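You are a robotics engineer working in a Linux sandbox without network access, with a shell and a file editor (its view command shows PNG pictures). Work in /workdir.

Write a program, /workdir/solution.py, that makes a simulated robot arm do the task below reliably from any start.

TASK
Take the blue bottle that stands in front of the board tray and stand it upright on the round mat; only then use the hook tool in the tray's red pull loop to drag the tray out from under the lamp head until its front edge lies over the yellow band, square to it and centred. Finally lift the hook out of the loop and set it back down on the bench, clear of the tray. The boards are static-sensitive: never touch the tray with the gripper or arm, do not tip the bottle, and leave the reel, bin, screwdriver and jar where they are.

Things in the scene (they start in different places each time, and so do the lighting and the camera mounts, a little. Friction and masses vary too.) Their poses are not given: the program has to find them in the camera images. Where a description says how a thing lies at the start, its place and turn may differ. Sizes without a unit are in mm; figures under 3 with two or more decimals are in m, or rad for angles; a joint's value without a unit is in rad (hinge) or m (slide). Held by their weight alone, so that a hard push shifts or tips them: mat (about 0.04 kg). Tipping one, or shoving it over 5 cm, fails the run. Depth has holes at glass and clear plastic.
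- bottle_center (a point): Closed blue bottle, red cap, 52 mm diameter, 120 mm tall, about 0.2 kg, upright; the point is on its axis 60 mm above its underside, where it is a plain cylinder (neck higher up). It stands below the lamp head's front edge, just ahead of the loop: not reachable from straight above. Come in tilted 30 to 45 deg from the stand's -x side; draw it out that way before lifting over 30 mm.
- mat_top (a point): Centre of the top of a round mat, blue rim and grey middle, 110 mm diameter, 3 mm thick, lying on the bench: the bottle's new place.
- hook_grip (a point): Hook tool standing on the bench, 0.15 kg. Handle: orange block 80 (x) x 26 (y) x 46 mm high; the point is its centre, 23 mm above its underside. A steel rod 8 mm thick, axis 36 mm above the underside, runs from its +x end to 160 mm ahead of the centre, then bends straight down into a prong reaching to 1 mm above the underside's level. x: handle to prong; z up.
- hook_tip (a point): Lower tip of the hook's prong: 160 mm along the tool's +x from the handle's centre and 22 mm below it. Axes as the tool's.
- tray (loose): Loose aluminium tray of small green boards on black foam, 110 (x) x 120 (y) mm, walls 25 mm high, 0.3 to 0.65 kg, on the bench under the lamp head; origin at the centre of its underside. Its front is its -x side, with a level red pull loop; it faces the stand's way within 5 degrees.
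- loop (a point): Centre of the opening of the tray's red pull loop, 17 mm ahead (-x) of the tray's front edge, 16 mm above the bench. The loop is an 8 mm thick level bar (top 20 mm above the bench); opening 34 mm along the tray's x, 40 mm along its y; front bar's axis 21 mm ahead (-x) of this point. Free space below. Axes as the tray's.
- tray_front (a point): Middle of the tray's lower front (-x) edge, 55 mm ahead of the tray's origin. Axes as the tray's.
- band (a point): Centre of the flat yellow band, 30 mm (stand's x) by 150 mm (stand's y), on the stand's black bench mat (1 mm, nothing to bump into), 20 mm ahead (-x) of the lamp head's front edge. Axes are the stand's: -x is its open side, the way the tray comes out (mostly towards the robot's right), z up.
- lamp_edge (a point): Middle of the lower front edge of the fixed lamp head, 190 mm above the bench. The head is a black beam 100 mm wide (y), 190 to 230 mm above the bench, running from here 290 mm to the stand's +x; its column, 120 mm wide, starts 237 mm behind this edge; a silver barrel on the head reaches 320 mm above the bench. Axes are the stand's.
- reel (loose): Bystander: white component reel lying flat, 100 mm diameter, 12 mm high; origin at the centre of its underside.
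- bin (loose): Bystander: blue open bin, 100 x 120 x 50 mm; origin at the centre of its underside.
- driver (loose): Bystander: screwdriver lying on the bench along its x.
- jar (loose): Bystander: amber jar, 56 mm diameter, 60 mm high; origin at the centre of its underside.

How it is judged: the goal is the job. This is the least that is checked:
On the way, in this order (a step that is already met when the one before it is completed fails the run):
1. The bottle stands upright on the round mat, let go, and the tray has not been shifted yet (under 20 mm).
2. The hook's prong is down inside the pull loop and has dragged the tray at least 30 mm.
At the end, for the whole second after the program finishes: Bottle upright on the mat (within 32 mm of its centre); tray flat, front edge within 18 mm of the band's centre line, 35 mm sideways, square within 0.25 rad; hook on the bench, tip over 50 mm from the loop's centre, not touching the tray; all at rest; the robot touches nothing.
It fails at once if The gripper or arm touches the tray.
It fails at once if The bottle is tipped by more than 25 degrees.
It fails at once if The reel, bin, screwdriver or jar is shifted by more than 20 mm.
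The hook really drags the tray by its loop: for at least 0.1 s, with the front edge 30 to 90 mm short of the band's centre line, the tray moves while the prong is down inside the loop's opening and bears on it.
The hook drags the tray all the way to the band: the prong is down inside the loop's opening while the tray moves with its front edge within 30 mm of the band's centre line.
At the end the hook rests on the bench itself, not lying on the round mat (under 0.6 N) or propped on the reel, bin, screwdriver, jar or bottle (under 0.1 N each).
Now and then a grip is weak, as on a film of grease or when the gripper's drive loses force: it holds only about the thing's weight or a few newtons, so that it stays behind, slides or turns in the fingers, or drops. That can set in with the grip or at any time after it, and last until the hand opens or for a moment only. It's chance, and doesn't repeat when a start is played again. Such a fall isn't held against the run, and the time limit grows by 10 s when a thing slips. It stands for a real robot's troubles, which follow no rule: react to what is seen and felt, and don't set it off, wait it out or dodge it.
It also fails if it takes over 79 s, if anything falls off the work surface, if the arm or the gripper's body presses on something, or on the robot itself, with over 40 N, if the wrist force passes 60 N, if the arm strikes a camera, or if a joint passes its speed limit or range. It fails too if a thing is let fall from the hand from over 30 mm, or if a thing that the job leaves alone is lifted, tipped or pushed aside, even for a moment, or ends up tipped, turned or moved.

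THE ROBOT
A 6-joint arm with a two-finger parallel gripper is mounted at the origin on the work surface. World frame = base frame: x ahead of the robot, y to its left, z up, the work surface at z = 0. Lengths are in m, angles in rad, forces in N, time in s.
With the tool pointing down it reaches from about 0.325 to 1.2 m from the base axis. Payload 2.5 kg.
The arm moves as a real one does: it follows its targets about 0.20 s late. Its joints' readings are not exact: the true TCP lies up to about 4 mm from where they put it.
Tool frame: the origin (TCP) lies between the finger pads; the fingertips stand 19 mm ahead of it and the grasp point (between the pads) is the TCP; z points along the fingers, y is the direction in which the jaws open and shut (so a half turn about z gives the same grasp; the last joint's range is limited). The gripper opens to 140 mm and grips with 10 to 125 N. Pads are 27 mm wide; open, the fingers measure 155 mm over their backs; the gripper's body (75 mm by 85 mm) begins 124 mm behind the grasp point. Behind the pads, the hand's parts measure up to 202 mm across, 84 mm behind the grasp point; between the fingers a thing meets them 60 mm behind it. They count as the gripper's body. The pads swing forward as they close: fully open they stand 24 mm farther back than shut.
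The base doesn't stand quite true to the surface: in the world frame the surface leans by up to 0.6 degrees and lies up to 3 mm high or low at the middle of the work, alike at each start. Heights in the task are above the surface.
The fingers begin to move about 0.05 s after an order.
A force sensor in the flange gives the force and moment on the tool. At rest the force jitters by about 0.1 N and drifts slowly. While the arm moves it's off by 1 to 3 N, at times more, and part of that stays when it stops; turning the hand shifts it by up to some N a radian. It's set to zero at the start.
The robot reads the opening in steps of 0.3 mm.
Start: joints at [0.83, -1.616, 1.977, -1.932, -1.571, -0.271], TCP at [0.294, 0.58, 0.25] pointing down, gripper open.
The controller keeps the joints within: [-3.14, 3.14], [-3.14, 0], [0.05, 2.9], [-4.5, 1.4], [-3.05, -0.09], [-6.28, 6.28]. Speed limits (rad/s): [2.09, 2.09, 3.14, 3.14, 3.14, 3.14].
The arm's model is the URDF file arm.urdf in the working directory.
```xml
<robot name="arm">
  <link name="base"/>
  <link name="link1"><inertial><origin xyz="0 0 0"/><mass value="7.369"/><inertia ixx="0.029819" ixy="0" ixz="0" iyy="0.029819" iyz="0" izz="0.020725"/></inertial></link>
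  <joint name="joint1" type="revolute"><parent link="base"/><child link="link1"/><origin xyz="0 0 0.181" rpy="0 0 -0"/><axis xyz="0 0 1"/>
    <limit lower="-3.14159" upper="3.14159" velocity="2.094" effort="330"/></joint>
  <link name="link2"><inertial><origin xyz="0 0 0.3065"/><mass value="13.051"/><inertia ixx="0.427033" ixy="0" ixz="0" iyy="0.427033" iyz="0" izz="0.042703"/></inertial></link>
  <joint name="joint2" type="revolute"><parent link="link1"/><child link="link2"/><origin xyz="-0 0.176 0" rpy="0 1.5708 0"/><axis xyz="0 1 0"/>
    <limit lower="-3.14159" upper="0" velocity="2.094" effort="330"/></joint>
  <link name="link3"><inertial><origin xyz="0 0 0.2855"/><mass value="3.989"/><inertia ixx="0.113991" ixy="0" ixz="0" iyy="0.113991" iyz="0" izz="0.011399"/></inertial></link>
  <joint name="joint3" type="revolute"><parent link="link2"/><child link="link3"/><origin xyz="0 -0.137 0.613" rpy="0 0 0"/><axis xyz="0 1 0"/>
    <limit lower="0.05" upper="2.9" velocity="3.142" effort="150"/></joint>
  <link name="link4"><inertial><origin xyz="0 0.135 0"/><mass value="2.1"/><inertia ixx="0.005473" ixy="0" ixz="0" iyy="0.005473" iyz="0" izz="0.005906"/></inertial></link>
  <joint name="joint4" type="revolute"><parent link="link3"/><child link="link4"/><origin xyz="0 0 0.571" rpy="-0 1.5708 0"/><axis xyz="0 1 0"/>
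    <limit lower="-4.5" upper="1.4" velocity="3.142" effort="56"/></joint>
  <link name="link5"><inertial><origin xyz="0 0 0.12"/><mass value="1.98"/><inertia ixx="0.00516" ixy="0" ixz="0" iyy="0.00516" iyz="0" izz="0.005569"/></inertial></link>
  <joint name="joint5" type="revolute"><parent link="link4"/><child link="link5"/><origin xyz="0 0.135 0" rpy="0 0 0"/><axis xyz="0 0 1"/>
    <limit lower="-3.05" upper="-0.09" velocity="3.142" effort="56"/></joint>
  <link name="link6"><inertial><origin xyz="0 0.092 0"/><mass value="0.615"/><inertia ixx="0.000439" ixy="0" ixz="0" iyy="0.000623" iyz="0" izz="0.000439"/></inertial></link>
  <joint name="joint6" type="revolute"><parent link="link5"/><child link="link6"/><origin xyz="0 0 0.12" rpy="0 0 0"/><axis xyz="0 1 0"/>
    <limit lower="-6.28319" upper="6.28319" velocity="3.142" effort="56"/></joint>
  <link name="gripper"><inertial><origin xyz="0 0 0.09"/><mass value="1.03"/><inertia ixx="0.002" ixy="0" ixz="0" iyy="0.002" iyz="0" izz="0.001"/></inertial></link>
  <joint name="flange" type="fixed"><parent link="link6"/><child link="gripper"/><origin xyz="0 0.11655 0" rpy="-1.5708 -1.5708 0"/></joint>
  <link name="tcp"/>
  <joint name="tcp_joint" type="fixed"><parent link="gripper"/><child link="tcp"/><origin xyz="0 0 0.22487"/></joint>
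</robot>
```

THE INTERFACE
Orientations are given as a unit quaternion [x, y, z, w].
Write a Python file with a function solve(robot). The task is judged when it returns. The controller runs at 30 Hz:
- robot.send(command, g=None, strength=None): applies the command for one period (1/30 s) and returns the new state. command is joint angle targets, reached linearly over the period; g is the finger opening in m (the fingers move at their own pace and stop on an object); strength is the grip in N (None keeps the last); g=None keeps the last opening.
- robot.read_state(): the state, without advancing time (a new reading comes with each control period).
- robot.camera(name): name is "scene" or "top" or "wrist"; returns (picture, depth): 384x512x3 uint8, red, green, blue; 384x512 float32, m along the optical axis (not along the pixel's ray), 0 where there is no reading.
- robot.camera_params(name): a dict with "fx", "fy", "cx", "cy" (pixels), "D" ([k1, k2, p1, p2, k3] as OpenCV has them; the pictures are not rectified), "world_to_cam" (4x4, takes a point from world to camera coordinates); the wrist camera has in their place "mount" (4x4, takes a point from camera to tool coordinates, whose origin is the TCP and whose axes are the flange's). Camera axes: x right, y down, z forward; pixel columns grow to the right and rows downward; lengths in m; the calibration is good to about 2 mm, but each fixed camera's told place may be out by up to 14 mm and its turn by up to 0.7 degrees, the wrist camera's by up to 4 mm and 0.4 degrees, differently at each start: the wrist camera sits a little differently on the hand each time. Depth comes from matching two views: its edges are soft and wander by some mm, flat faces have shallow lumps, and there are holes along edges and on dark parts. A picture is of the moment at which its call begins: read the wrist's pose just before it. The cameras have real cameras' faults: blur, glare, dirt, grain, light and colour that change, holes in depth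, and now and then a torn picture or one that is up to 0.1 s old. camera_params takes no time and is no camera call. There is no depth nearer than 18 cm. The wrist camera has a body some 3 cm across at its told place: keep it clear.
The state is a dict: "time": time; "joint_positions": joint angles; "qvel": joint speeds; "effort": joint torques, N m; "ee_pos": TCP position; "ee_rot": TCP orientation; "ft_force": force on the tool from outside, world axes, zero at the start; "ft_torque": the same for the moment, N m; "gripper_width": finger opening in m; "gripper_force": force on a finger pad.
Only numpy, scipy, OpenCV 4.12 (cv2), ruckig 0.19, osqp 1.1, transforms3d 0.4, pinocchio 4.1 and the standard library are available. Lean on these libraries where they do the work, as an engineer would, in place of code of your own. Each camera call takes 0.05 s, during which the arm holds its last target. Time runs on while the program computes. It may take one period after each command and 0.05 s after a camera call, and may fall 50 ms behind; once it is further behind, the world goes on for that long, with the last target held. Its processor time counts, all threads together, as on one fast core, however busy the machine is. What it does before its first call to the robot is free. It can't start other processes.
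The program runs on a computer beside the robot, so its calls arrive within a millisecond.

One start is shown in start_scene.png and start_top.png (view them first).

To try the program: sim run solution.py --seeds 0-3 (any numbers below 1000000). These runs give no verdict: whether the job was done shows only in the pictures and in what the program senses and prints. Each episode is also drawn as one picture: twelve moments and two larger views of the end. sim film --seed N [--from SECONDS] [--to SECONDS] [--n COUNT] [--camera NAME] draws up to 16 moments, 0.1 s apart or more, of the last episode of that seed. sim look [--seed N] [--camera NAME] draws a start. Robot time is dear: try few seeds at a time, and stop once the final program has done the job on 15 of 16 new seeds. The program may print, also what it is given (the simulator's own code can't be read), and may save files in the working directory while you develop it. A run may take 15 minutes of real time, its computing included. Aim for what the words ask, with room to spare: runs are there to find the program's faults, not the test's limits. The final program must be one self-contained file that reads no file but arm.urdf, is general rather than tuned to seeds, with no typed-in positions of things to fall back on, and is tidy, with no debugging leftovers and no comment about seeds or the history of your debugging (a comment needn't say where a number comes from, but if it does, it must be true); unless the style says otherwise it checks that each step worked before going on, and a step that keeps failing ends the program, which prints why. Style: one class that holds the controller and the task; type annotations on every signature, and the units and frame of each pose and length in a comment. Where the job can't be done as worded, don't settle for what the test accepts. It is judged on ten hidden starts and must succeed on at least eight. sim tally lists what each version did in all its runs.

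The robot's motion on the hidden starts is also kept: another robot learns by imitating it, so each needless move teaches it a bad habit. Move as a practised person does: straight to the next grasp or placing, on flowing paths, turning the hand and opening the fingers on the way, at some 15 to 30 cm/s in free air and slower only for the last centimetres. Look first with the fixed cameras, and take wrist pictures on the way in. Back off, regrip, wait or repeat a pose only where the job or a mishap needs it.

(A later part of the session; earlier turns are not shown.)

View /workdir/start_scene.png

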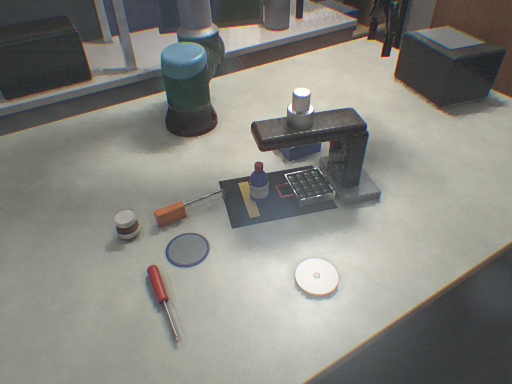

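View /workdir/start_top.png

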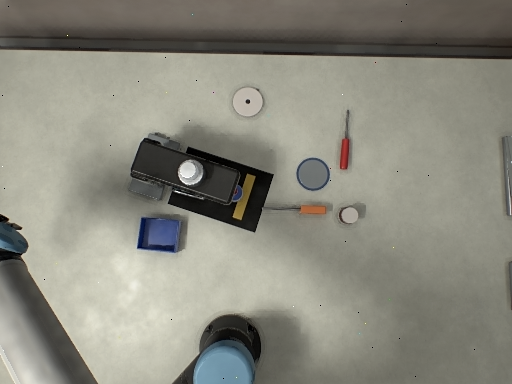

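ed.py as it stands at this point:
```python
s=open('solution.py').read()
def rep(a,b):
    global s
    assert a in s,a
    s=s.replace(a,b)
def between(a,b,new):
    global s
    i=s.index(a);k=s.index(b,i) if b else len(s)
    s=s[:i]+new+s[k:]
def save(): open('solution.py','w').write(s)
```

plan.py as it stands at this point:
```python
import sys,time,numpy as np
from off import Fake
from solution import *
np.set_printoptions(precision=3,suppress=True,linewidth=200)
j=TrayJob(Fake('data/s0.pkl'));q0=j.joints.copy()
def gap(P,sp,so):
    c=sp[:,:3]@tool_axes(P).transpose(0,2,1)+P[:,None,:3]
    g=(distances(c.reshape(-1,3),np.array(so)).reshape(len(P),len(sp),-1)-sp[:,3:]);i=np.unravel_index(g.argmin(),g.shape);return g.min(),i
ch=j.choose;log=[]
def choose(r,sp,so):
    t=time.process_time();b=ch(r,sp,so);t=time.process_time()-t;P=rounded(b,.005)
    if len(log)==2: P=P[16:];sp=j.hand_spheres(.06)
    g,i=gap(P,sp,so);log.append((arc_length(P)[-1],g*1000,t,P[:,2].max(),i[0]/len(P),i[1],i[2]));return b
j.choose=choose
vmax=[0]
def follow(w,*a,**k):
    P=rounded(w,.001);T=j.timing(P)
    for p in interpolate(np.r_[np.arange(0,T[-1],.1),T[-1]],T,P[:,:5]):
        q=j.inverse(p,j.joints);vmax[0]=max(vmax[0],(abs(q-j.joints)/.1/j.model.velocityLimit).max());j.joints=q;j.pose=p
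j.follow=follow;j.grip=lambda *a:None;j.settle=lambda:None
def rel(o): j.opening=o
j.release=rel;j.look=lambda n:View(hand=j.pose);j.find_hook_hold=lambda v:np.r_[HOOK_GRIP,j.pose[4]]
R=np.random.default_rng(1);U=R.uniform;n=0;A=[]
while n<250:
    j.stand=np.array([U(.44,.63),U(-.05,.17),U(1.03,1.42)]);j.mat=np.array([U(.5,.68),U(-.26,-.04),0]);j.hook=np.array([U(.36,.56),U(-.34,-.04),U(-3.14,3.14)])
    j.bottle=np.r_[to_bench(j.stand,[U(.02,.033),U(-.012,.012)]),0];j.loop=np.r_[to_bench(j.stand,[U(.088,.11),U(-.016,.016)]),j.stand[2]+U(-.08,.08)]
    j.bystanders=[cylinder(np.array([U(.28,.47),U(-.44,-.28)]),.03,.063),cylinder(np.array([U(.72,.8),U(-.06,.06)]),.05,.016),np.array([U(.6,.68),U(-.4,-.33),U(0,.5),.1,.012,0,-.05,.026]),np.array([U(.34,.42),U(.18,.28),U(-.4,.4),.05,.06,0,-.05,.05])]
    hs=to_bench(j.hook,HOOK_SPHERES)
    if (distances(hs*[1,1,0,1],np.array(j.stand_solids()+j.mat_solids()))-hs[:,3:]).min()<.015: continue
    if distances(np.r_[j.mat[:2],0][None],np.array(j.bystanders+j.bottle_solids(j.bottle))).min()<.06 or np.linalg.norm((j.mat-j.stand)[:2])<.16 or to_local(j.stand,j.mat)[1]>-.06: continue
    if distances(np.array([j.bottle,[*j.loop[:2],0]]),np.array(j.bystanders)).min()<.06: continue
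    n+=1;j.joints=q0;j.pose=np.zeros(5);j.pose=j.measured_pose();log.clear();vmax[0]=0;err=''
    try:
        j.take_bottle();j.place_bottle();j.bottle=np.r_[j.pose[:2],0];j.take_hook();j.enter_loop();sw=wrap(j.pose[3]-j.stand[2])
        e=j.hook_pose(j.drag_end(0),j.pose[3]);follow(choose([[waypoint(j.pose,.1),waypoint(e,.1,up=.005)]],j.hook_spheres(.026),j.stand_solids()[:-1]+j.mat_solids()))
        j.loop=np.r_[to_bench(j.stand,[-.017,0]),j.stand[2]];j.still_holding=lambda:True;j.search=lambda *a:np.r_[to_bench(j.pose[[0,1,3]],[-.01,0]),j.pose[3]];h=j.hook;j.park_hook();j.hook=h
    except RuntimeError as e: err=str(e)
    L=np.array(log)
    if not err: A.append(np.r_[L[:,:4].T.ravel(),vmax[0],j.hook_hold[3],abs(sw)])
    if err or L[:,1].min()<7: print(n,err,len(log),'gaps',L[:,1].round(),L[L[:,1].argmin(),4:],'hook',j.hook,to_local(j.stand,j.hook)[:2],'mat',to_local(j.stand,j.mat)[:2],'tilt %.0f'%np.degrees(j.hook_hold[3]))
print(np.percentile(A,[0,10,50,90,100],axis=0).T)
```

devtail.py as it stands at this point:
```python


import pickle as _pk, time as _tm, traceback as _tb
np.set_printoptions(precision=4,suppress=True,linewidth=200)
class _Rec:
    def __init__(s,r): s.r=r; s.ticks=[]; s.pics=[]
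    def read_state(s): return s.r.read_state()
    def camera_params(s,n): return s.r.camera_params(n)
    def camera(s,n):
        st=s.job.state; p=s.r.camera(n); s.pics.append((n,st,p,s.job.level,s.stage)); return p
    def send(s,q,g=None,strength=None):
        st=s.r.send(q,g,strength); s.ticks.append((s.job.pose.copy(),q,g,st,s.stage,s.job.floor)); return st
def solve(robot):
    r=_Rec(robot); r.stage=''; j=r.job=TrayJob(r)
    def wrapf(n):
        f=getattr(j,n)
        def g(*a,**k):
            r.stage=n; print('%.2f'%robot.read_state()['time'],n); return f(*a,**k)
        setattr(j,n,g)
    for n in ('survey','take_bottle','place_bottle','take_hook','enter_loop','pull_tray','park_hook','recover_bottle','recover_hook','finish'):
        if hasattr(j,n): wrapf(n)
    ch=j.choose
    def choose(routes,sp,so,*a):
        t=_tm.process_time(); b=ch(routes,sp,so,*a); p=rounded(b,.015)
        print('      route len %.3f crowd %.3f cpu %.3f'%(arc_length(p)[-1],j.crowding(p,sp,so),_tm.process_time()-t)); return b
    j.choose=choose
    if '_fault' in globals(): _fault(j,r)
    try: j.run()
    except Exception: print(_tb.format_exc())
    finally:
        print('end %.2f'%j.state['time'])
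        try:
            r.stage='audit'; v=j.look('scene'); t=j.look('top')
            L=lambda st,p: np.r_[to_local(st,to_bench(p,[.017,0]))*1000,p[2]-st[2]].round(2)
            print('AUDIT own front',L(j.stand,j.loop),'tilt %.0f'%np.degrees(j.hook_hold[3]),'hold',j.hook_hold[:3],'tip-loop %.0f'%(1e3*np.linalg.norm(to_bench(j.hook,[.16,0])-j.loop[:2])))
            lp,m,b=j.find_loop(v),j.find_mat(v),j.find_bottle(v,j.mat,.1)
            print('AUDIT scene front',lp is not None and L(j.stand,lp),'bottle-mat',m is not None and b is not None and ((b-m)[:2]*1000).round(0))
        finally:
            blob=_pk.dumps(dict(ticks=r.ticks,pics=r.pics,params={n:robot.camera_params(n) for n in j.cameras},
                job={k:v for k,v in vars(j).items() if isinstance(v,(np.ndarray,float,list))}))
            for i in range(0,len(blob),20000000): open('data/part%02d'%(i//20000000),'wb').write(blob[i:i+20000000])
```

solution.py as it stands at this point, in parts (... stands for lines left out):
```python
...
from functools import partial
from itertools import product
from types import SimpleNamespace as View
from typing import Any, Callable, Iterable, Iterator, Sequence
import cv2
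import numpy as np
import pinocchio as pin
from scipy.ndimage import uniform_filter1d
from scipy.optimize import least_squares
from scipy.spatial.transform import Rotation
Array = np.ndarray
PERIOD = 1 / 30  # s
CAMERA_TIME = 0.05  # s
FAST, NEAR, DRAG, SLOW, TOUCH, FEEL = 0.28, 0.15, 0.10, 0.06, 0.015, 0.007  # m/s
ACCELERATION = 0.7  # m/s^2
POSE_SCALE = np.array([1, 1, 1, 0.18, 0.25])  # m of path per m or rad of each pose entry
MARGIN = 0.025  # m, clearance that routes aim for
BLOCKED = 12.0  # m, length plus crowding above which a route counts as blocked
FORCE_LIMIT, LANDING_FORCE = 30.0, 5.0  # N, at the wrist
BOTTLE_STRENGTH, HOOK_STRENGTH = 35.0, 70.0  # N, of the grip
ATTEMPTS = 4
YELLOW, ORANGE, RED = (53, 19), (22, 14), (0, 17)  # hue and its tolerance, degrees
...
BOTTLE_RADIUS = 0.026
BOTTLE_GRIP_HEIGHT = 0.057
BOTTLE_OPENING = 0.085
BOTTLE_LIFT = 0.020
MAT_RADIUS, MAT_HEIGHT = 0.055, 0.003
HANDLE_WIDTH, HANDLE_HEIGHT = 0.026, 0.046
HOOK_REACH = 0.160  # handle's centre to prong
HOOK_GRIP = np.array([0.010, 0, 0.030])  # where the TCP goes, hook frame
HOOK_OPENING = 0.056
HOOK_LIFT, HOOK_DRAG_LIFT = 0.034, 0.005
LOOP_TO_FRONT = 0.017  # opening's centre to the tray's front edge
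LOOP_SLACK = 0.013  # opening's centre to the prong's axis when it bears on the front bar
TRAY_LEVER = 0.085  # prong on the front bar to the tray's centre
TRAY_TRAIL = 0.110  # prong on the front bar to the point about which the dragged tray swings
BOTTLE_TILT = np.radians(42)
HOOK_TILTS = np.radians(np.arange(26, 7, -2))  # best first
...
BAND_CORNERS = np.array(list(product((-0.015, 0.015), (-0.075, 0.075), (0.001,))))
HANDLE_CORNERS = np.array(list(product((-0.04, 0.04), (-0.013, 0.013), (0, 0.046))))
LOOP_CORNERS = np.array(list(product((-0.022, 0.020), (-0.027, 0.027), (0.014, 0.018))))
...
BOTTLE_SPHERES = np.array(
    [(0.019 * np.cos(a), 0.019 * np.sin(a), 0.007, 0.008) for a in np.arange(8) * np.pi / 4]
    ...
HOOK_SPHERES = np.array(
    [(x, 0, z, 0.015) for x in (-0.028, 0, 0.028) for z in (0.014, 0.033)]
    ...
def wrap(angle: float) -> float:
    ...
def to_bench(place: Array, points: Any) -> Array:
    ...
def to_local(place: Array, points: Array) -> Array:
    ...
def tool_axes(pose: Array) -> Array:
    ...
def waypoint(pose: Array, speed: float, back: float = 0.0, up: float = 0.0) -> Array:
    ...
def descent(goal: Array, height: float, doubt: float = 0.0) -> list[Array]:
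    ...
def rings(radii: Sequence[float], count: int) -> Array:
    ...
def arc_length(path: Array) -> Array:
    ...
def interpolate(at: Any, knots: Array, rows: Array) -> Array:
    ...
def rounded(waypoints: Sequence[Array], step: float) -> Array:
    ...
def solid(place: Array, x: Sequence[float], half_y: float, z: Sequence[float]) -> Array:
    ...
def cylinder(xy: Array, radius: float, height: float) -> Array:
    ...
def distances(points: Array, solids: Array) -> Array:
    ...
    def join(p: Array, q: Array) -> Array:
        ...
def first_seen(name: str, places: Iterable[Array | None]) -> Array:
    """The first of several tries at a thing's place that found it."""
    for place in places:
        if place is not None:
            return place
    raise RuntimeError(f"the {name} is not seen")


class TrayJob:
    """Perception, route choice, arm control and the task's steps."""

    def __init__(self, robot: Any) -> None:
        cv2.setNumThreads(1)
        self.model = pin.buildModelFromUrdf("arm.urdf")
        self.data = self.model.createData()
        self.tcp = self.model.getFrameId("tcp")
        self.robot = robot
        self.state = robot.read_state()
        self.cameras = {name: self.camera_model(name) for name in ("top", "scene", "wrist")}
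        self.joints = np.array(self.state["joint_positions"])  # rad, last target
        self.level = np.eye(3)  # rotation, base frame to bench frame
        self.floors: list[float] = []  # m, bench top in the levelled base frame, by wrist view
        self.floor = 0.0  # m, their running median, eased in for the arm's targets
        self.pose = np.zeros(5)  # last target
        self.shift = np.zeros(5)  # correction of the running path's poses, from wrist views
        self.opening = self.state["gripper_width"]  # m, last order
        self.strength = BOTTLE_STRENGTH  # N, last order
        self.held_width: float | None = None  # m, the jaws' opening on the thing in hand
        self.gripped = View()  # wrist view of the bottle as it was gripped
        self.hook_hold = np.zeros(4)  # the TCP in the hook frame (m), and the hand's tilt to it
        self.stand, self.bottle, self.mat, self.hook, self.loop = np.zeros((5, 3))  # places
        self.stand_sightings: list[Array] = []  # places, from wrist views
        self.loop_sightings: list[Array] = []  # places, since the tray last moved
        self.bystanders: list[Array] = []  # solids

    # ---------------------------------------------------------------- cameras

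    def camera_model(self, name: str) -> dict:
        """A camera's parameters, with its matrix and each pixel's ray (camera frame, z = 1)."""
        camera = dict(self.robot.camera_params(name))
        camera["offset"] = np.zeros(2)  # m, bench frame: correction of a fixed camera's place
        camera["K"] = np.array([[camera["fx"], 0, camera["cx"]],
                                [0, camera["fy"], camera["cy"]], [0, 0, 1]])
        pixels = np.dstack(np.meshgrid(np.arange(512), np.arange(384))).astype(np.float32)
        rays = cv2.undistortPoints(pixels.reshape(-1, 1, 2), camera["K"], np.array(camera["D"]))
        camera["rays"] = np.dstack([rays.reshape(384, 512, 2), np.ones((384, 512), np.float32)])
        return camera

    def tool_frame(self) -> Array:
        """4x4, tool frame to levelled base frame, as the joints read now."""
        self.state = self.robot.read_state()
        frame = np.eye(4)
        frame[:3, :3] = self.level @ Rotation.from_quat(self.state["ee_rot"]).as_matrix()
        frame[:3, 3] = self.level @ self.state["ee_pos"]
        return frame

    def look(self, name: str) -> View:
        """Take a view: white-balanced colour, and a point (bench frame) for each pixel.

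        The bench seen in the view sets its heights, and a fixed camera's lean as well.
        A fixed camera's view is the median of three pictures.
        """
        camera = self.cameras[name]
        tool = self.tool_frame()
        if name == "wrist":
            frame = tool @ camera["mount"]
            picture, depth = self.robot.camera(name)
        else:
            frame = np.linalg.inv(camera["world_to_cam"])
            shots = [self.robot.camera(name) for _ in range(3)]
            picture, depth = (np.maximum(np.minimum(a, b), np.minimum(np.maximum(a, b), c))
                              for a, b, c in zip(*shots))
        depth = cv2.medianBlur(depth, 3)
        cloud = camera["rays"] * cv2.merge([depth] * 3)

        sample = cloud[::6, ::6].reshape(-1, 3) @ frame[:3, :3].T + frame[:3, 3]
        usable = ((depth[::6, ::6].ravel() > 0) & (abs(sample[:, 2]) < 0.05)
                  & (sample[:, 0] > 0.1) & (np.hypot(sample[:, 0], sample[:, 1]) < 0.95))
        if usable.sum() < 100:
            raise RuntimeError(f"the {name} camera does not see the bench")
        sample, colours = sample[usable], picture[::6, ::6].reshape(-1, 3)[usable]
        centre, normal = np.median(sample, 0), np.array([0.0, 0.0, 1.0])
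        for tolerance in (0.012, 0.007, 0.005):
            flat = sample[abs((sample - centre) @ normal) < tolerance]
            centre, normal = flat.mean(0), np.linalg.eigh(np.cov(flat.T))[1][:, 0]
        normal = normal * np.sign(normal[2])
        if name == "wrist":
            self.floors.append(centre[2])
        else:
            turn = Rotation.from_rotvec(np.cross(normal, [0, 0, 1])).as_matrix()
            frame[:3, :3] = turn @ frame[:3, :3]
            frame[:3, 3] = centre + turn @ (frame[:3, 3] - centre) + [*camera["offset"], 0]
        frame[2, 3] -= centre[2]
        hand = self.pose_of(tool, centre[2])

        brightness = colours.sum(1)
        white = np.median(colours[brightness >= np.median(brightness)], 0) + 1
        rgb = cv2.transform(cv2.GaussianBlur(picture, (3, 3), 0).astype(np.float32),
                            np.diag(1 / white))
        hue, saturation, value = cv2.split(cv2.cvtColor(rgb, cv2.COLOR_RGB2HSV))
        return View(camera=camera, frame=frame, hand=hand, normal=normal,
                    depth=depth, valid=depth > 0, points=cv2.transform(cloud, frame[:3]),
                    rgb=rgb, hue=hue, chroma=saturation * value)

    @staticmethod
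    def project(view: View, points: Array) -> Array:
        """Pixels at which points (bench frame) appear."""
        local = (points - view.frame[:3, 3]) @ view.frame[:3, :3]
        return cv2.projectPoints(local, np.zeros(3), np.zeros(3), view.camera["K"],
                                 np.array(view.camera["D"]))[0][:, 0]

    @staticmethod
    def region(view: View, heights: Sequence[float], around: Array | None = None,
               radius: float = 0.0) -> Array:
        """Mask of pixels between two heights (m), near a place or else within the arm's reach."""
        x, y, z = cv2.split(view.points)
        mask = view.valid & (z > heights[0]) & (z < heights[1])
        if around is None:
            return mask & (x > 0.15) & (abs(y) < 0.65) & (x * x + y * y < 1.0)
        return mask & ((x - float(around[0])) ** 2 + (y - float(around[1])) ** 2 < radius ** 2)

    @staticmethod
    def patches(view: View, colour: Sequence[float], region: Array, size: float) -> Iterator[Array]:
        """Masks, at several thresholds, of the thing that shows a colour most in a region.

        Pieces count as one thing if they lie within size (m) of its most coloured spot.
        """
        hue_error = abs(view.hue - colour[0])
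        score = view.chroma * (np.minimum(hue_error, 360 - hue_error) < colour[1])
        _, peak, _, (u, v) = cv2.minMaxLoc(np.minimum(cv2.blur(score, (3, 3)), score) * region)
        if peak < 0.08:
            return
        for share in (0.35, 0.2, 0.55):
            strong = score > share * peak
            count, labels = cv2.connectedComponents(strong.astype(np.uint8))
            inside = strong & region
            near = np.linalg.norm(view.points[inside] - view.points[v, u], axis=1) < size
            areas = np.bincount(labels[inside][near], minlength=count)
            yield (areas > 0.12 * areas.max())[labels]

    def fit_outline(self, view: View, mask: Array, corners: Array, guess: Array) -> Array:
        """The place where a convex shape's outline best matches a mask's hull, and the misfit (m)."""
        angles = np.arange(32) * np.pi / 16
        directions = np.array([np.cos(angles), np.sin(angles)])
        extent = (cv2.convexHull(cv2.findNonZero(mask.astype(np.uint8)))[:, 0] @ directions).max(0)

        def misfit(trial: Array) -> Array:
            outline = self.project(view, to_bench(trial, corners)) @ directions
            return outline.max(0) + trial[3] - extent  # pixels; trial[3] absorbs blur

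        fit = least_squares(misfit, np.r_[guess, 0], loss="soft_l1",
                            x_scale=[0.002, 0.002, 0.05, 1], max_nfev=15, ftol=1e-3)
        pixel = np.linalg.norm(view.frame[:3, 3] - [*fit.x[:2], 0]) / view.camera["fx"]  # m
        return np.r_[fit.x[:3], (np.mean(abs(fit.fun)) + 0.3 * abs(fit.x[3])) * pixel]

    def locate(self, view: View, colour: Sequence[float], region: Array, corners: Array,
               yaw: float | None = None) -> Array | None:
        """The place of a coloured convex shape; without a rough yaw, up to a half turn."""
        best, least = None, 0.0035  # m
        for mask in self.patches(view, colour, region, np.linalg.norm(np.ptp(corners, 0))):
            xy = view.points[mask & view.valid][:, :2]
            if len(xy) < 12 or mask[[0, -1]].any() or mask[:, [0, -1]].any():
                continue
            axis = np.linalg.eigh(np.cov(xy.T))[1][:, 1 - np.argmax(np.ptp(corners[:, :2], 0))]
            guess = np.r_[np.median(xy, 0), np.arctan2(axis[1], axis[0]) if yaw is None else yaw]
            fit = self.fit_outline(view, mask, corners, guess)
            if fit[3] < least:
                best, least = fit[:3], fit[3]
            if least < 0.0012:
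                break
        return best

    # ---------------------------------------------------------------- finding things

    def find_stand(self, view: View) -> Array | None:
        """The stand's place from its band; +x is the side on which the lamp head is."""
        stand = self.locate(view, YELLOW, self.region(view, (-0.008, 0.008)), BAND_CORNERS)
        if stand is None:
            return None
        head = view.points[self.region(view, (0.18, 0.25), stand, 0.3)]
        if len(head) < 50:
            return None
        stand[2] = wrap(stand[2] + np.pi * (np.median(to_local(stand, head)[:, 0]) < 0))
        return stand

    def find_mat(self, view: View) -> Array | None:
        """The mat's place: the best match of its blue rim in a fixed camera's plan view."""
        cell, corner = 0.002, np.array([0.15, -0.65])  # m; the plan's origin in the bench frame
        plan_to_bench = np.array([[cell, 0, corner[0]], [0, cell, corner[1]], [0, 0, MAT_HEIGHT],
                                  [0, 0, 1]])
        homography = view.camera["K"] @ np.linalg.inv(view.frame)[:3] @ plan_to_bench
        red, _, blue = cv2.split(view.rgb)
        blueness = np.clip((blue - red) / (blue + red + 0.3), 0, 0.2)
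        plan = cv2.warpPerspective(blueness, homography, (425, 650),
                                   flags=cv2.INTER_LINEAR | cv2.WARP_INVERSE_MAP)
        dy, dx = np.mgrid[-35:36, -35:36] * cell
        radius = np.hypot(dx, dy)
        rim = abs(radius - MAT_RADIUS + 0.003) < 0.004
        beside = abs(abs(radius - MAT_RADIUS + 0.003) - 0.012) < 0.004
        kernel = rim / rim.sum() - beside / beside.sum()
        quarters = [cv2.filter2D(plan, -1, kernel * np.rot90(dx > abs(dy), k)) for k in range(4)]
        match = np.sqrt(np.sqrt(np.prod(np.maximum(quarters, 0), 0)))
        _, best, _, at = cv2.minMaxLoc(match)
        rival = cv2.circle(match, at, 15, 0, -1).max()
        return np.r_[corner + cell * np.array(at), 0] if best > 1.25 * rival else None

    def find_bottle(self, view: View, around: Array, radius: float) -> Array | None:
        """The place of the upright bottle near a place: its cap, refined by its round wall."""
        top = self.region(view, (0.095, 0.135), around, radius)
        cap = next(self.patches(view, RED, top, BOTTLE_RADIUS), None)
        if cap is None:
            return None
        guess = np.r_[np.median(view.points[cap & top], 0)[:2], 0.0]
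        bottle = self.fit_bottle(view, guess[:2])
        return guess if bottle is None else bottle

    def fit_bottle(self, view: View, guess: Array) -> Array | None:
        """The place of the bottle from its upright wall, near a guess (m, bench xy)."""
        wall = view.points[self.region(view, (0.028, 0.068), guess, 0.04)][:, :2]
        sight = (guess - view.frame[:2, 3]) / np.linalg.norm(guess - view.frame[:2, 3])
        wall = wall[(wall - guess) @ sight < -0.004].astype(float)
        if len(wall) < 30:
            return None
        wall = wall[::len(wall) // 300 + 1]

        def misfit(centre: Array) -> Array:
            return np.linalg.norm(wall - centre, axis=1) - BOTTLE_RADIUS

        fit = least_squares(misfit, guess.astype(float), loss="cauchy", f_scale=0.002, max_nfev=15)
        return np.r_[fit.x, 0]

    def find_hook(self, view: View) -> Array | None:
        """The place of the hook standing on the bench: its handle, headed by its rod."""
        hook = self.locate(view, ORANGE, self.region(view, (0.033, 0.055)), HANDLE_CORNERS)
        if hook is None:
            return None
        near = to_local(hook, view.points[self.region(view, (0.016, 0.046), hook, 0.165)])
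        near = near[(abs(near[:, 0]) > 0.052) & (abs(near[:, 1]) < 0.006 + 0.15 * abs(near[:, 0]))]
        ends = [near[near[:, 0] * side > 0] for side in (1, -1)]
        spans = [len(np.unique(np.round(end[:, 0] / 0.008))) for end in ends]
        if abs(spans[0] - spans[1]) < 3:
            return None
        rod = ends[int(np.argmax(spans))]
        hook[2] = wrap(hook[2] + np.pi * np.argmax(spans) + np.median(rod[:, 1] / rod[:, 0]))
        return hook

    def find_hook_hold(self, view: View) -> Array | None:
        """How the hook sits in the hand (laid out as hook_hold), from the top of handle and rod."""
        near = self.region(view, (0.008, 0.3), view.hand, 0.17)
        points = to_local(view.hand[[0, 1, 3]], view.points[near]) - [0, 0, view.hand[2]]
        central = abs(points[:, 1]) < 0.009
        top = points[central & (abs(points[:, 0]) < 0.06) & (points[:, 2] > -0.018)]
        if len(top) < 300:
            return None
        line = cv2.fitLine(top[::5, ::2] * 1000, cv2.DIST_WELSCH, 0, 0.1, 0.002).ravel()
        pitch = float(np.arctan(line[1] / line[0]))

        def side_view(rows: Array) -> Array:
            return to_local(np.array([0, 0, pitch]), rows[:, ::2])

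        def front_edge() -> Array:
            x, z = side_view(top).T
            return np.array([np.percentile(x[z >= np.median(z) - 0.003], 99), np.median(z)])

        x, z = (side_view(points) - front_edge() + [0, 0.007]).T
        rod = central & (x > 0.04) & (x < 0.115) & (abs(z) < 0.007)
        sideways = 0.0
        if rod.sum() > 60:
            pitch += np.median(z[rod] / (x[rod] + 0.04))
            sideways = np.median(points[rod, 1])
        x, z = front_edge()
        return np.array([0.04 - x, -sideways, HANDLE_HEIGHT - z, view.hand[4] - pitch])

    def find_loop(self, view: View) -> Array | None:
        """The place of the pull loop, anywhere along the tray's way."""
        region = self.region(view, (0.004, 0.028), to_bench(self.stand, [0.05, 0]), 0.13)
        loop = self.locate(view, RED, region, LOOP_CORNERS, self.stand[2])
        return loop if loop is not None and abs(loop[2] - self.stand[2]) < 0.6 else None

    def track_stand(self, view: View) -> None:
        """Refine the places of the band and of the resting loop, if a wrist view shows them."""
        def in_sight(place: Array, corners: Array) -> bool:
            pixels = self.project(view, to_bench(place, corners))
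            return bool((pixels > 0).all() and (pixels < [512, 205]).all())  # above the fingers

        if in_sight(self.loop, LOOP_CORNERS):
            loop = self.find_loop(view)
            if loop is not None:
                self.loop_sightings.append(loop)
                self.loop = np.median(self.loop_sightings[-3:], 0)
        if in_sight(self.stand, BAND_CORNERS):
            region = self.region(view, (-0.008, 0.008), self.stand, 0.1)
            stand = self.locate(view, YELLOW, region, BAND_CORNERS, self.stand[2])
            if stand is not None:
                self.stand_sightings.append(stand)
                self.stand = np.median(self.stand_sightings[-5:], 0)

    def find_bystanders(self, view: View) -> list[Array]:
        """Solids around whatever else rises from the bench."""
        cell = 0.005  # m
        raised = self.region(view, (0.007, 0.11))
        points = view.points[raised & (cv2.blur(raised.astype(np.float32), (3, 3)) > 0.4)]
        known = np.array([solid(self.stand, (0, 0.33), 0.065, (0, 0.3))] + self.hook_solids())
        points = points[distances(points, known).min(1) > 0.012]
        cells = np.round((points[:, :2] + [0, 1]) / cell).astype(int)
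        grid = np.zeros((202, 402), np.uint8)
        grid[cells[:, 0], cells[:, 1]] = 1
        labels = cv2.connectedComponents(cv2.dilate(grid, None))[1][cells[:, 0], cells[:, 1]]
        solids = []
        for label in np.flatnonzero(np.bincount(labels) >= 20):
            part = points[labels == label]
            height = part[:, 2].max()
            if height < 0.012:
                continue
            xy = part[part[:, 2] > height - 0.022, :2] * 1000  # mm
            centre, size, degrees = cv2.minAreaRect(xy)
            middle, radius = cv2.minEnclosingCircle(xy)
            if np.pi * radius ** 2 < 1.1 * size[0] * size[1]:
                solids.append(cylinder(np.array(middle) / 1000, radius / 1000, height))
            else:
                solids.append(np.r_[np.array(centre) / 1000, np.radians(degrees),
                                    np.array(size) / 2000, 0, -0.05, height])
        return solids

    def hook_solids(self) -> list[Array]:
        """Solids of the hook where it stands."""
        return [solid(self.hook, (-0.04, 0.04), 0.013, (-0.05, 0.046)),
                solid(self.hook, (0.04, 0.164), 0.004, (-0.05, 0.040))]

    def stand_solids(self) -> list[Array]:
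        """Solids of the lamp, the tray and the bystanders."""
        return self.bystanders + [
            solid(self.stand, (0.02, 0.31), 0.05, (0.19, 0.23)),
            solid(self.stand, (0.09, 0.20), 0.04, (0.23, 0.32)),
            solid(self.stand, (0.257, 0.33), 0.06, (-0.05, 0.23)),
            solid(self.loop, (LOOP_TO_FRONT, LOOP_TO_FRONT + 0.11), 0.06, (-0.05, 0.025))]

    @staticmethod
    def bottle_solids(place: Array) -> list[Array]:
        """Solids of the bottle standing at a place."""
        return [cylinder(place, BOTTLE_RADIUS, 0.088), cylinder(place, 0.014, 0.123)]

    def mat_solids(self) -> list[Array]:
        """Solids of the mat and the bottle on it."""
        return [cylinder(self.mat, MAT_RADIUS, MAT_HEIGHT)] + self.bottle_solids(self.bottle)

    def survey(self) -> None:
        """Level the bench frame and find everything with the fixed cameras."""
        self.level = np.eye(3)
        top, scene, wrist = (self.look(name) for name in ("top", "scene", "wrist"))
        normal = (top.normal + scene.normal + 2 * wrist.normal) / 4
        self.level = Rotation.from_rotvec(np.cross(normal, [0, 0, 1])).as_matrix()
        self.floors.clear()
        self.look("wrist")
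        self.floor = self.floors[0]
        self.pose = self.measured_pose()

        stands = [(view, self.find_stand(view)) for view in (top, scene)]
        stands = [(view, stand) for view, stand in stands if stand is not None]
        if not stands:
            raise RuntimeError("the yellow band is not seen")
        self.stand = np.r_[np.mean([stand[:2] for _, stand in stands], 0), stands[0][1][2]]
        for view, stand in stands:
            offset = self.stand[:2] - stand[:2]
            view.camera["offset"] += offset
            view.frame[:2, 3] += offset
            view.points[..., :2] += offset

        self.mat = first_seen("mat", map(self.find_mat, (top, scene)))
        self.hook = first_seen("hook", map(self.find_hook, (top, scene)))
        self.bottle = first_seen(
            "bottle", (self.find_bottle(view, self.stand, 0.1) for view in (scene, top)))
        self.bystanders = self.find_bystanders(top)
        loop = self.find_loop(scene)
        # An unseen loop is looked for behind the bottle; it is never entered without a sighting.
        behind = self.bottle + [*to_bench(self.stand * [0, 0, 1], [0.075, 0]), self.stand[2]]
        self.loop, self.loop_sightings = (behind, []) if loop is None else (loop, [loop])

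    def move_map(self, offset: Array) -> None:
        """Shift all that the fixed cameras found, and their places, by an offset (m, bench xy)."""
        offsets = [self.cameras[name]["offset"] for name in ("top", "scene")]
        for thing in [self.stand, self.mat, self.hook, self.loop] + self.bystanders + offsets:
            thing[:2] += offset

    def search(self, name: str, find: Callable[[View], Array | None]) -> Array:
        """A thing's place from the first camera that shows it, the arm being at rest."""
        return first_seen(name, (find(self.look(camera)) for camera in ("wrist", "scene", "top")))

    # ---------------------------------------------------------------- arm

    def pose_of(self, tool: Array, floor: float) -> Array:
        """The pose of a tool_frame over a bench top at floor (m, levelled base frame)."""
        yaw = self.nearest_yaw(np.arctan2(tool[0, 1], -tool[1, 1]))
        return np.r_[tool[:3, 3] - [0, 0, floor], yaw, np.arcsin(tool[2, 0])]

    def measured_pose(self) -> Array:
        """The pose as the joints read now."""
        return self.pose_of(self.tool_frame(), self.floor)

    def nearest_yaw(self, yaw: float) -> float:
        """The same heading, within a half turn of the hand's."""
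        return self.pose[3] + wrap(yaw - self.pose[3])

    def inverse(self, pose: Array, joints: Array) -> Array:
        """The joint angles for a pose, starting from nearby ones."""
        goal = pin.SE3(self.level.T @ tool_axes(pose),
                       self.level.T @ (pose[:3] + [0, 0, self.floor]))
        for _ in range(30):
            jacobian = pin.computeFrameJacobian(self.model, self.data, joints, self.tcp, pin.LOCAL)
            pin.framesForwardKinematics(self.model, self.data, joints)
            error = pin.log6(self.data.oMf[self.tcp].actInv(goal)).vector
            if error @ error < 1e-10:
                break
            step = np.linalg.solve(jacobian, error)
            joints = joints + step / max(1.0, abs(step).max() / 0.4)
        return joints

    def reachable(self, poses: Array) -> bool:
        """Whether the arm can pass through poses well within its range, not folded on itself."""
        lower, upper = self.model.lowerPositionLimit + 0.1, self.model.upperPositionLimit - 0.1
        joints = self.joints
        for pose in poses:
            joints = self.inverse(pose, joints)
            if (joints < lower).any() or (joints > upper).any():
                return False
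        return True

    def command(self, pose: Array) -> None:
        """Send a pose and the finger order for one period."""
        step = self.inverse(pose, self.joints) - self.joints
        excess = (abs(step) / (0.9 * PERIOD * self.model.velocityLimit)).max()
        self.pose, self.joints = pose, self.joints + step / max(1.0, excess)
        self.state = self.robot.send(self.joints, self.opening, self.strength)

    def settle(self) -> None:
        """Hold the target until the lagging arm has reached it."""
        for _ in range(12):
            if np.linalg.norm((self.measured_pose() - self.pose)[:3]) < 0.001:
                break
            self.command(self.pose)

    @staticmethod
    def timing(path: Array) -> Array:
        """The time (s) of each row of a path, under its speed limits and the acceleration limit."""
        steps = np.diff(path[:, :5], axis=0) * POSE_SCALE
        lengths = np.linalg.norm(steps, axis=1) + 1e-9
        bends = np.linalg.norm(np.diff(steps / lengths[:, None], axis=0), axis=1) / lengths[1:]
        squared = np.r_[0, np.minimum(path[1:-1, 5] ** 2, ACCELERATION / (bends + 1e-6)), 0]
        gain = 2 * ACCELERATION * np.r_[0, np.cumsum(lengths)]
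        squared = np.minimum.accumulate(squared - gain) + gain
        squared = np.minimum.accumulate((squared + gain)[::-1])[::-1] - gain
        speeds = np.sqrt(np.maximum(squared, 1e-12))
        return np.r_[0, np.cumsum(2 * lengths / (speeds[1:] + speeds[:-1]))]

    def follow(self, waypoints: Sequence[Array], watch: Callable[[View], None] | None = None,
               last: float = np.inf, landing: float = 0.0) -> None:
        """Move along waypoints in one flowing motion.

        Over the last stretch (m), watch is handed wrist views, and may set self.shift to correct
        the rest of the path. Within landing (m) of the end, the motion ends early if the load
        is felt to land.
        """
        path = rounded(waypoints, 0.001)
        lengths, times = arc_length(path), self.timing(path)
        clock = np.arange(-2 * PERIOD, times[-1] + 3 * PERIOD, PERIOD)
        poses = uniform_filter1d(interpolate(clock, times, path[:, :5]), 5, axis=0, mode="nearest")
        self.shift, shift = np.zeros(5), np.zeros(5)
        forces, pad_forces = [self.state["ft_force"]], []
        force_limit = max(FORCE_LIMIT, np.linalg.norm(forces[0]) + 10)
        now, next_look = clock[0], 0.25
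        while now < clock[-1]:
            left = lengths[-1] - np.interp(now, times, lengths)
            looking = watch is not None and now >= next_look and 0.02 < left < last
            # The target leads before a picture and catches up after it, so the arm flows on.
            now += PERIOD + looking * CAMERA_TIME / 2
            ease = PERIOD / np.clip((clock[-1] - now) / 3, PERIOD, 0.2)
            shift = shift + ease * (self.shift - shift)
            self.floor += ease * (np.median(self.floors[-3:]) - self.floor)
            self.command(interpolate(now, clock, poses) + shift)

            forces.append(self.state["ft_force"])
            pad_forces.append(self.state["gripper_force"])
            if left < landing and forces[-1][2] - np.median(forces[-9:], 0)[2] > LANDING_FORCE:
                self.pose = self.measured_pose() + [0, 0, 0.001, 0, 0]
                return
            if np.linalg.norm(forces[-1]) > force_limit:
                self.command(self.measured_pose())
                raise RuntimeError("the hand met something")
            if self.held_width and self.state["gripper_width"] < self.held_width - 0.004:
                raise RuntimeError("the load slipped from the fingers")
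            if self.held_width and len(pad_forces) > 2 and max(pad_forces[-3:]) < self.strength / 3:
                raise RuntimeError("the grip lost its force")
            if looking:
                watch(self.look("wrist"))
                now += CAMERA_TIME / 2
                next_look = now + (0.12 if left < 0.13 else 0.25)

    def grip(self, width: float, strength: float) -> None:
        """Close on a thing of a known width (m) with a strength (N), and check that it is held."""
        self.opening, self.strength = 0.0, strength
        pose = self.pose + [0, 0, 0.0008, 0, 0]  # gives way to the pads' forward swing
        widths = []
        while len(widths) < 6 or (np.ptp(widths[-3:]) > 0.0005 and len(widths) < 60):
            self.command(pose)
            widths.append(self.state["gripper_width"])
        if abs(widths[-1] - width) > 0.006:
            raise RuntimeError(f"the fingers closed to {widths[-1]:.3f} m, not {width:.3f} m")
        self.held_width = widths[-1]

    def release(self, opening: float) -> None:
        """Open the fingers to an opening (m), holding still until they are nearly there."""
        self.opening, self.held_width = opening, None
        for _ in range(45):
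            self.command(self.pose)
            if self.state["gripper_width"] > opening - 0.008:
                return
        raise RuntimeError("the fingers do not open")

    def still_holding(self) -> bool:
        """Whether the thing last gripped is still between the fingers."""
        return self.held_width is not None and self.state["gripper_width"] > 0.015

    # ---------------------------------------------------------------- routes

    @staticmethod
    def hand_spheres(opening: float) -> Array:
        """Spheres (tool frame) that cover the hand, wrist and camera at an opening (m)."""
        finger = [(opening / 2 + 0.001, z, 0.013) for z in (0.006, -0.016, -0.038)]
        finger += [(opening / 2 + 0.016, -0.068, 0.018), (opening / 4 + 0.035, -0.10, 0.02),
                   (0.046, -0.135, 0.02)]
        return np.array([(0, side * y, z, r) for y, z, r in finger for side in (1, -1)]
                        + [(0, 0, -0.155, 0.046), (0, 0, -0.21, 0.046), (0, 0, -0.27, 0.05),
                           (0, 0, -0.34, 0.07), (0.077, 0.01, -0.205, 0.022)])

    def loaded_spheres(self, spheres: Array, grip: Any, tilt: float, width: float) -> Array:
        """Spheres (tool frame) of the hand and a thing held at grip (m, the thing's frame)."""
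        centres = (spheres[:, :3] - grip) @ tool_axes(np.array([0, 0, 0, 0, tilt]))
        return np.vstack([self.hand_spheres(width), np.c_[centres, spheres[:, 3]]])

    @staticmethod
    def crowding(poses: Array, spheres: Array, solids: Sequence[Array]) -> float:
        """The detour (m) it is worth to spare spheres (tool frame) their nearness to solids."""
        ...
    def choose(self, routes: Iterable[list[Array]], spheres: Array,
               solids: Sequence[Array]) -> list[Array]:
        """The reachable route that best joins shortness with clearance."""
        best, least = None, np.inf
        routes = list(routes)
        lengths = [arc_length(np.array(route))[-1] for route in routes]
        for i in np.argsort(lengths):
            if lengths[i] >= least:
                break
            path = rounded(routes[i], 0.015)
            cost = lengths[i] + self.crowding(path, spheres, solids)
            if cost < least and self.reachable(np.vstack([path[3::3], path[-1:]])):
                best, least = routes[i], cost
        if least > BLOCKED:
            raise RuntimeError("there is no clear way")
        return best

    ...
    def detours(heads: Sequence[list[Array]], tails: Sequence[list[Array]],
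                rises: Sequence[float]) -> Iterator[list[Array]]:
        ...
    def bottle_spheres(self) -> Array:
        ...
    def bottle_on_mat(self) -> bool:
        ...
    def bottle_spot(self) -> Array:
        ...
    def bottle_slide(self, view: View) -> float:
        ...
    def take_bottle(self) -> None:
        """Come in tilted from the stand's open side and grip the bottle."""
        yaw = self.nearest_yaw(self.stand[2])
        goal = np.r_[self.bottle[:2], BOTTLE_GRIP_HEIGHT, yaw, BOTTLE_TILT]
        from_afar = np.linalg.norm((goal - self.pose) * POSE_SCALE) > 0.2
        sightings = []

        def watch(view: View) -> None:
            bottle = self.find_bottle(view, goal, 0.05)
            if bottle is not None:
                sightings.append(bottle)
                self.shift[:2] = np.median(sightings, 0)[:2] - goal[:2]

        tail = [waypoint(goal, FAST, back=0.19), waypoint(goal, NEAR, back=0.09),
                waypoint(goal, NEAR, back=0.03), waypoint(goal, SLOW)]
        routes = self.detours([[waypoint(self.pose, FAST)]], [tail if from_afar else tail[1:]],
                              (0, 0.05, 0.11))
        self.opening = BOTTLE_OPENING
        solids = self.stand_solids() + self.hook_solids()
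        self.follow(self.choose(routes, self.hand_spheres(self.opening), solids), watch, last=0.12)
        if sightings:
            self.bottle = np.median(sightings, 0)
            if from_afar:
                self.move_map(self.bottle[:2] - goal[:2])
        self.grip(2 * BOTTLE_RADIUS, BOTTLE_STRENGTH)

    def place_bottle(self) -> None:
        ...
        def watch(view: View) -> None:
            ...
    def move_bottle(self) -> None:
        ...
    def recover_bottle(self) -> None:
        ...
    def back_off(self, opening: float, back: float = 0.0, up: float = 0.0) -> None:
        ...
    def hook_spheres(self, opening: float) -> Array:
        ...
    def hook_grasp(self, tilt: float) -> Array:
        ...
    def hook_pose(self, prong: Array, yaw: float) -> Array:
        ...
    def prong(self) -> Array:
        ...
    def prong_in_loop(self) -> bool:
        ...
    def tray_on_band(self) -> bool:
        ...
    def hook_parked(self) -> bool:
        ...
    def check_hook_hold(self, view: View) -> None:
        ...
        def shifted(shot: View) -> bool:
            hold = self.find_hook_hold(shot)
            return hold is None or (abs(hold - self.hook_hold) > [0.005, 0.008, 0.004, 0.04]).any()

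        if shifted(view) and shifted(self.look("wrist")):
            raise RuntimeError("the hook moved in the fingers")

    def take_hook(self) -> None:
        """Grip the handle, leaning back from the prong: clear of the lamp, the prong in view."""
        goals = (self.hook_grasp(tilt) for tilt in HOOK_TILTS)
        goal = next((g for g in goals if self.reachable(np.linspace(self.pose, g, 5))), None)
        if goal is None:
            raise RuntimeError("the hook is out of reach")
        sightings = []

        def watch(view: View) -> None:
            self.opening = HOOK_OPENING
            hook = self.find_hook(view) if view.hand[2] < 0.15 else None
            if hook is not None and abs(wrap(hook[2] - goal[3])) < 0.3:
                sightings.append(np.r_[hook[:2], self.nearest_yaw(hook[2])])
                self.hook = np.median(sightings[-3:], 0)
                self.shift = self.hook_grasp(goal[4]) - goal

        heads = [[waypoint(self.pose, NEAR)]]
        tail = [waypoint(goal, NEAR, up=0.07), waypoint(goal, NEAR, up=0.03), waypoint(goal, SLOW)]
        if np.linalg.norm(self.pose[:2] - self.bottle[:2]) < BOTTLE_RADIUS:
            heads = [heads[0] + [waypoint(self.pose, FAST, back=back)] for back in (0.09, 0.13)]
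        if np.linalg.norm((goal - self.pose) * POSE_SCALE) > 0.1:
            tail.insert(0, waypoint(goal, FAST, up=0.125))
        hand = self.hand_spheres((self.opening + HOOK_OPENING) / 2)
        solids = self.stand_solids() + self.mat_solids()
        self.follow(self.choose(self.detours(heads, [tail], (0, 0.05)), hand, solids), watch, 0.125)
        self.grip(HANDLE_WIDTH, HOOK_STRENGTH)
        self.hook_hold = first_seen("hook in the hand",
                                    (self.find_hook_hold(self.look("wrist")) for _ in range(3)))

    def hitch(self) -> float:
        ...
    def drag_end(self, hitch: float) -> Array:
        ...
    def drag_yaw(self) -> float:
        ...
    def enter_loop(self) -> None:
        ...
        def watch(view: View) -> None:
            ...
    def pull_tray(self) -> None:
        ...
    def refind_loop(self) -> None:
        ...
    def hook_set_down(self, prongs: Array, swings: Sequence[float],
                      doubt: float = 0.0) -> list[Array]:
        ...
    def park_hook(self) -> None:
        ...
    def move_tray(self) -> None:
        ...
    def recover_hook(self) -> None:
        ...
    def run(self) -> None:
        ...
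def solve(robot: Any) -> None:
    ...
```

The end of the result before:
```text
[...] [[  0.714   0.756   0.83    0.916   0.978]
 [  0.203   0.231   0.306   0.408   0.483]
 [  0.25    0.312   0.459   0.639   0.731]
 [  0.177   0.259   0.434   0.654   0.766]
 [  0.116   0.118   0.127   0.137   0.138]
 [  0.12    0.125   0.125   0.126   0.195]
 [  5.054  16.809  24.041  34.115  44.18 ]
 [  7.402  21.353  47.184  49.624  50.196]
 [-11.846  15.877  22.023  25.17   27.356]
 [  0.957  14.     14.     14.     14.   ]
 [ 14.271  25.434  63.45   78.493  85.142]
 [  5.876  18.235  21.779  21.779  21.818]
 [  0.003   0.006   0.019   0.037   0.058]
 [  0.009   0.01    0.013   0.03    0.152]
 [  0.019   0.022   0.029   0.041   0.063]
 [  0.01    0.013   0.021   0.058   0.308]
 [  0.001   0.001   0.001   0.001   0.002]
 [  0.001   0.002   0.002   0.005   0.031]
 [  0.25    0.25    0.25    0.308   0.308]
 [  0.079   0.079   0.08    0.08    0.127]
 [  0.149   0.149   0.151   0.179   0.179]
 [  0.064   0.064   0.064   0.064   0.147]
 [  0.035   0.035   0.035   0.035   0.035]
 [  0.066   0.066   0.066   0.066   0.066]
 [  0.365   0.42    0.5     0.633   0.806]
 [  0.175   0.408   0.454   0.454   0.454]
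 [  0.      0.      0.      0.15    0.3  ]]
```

```bash
cd /workdir; python3 - <<'E'
from ed import *
between('''    def take_hook(''','''        sightings = []

        def watch(view: View) -> None:
            self.opening''','''    def best_hook_grasp(self) -> Array:
        """The grasp that leans back from the prong as far as reach and room allow.

        Leaning keeps the hand clear of the lamp head at the loop, and the prong in view.
        """
        hand, solids = self.hand_spheres(HOOK_OPENING), self.stand_solids() + self.mat_solids()
        grasps = [self.hook_grasp(tilt) for tilt in HOOK_TILTS]
        costs = [self.crowding(np.linspace(grasp, grasp + [0, 0, 0.045, 0, 0], 4), hand, solids)
                 - grasp[4] for grasp in grasps]
        for i in np.argsort(costs):
            if self.reachable(np.linspace(self.pose, grasps[i], 5)):
                return grasps[i]
        raise RuntimeError("the hook is out of reach")

    def take_hook(self) -> None:
        """Leave the bottle, grip the hook's handle, and measure how it sits in the hand."""
        goal = self.best_hook_grasp()
''')
between('''            tail.insert(0''','''        self.grip(HANDLE_WIDTH''','''            tails = [[waypoint(goal + [*xy, 0, 0, 0], FAST, up=0.125),
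                      waypoint(goal + [*(0.6 * xy), 0, 0, 0], NEAR, up=0.08)] + tails[0][1:]
                     for xy in rings((0.05,), 4)]
        hand = self.hand_spheres((self.opening + HOOK_OPENING) / 2)
        solids = self.stand_solids() + self.mat_solids()
        route = self.choose(self.detours(heads, tails, (0, 0.05)), hand, solids, free=0.045)
        self.follow(route, watch, last=0.125)
''')
rep('''        tail = [waypoint(goal, NEAR, up=0.07), waypoint(goal, NEAR, up=0.03), waypoint(goal, SLOW)]
''','''        tails = [[waypoint(goal, NEAR, up=0.07), waypoint(goal, NEAR, up=0.05), waypoint(goal, SLOW)]]
''')
rep('''spheres: Array,
               solids: Sequence[Array]) -> list[Array]:
        """The reachable route that best joins shortness with clearance."""''','''spheres: Array, solids: Sequence[Array],
               free: float = 0.0) -> list[Array]:
        """The reachable route that is best in length and, past a free start (m), in clearance."""''')
rep("self.crowding(path, spheres, solids)","self.crowding(path[round(free / 0.015):], spheres, solids)")
save()
E
sed -i 's/def choose(r,sp,so):/def choose(r,sp,so,**k):/; s/b=ch(r,sp,so)/b=ch(r,sp,so,**k)/' plan.py; sed -i 's/def choose(routes,sp,so,\*a)/def choose(routes,sp,so,**a)/; s/ch(routes,sp,so,\*a); p=rounded(b,.015)/ch(routes,sp,so,**a); p=rounded(b,.015)[5*len(a):]/' devtail.py
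OMP_NUM_THREADS=1 python3 plan.py | head -32
```

```text
4  6 gaps [25.  7.  6. 14. 56. 22.] [0.983 6.    9.   ] hook [ 0.487 -0.226  1.415] [-0.173 -0.049] mat [-0.145 -0.135] tilt 26
51  6 gaps [26. 16.  1.  9. 64. 22.] [0.882 9.    4.   ] hook [ 0.532 -0.046 -0.689] [-0.04   0.031] mat [-0.141 -0.197] tilt 26
63  6 gaps [ 22.  48. -12.   5.  81.  22.] [0.959 2.    0.   ] hook [ 0.361 -0.245  0.247] [-0.318  0.097] mat [-0.131 -0.171] tilt 26
128  6 gaps [22. 49.  5. 14. 70. 22.] [0.99 5.   0.  ] hook [ 0.405 -0.316  2.838] [-0.346 -0.06 ] mat [-0.214 -0.222] tilt 26
144  6 gaps [31. 50.  2. 14. 32. 19.] [0.948 1.    0.   ] hook [ 0.4  -0.32 -3.03] [-0.491  0.041] mat [-0.209 -0.078] tilt 26
199  6 gaps [20. 48. 20. 14. 20.  7.] [0. 6. 9.] hook [ 0.428 -0.143 -2.665] [-0.236  0.064] mat [-0.218 -0.066] tilt 26
226  6 gaps [20. 49. 20. 14. 16.  6.] [0. 6. 9.] hook [ 0.436 -0.129 -2.082] [-0.266  0.027] mat [-0.21  -0.092] tilt 26
234  6 gaps [24. 41. -8.  6. 10. 22.] [0.963 3.    0.   ] hook [ 0.361 -0.259  2.467] [-0.421 -0.038] mat [-0.153 -0.21 ] tilt 8
237  6 gaps [27. 46.  6. 14. 47. 18.] [0.955 1.    0.   ] hook [ 0.399 -0.245 -1.428] [-0.276  0.027] mat [-0.104 -0.161] tilt 26
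249  6 gaps [ 5. 17. 21. 14. 58. 22.] [0.994 1.    9.   ] hook [ 0.43  -0.052  1.615] [-0.051  0.029] mat [-0.055 -0.171] tilt 26
[[  0.714   0.756   0.832   0.915   0.978]
 [  0.203   0.232   0.305   0.408   0.483]
 [  0.249   0.309   0.45    0.638   0.73 ]
 [  0.177   0.26    0.434   0.653   0.766]
 [  0.116   0.118   0.127   0.137   0.138]
 [  0.12    0.125   0.125   0.126   0.195]
 [  5.054  16.825  24.041  34.102  44.18 ]
 [  7.402  21.366  47.184  49.623  50.196]
 [-11.972  16.739  22.012  24.991  26.87 ]
 [  5.025  14.     14.     14.     14.   ]
 [ 10.107  24.653  62.151  78.59   85.142]
 [  5.876  18.241  21.779  21.779  21.818]
 [  0.003   0.006   0.022   0.043   0.069]
 [  0.009   0.01    0.015   0.033   0.183]
 [  0.094   0.109   0.159   0.204   0.249]
 [  0.011   0.014   0.025   0.061   0.161]
 [  0.001   0.001   0.001   0.001   0.002]
 [  0.002   0.002   0.003   0.005   0.039]
 [  0.25    0.25    0.25    0.308   0.308]
 [  0.079   0.079   0.08    0.08    0.127]
 [  0.15    0.15    0.151   0.179   0.179]
 [  0.064   0.064   0.064   0.064   0.147]
```

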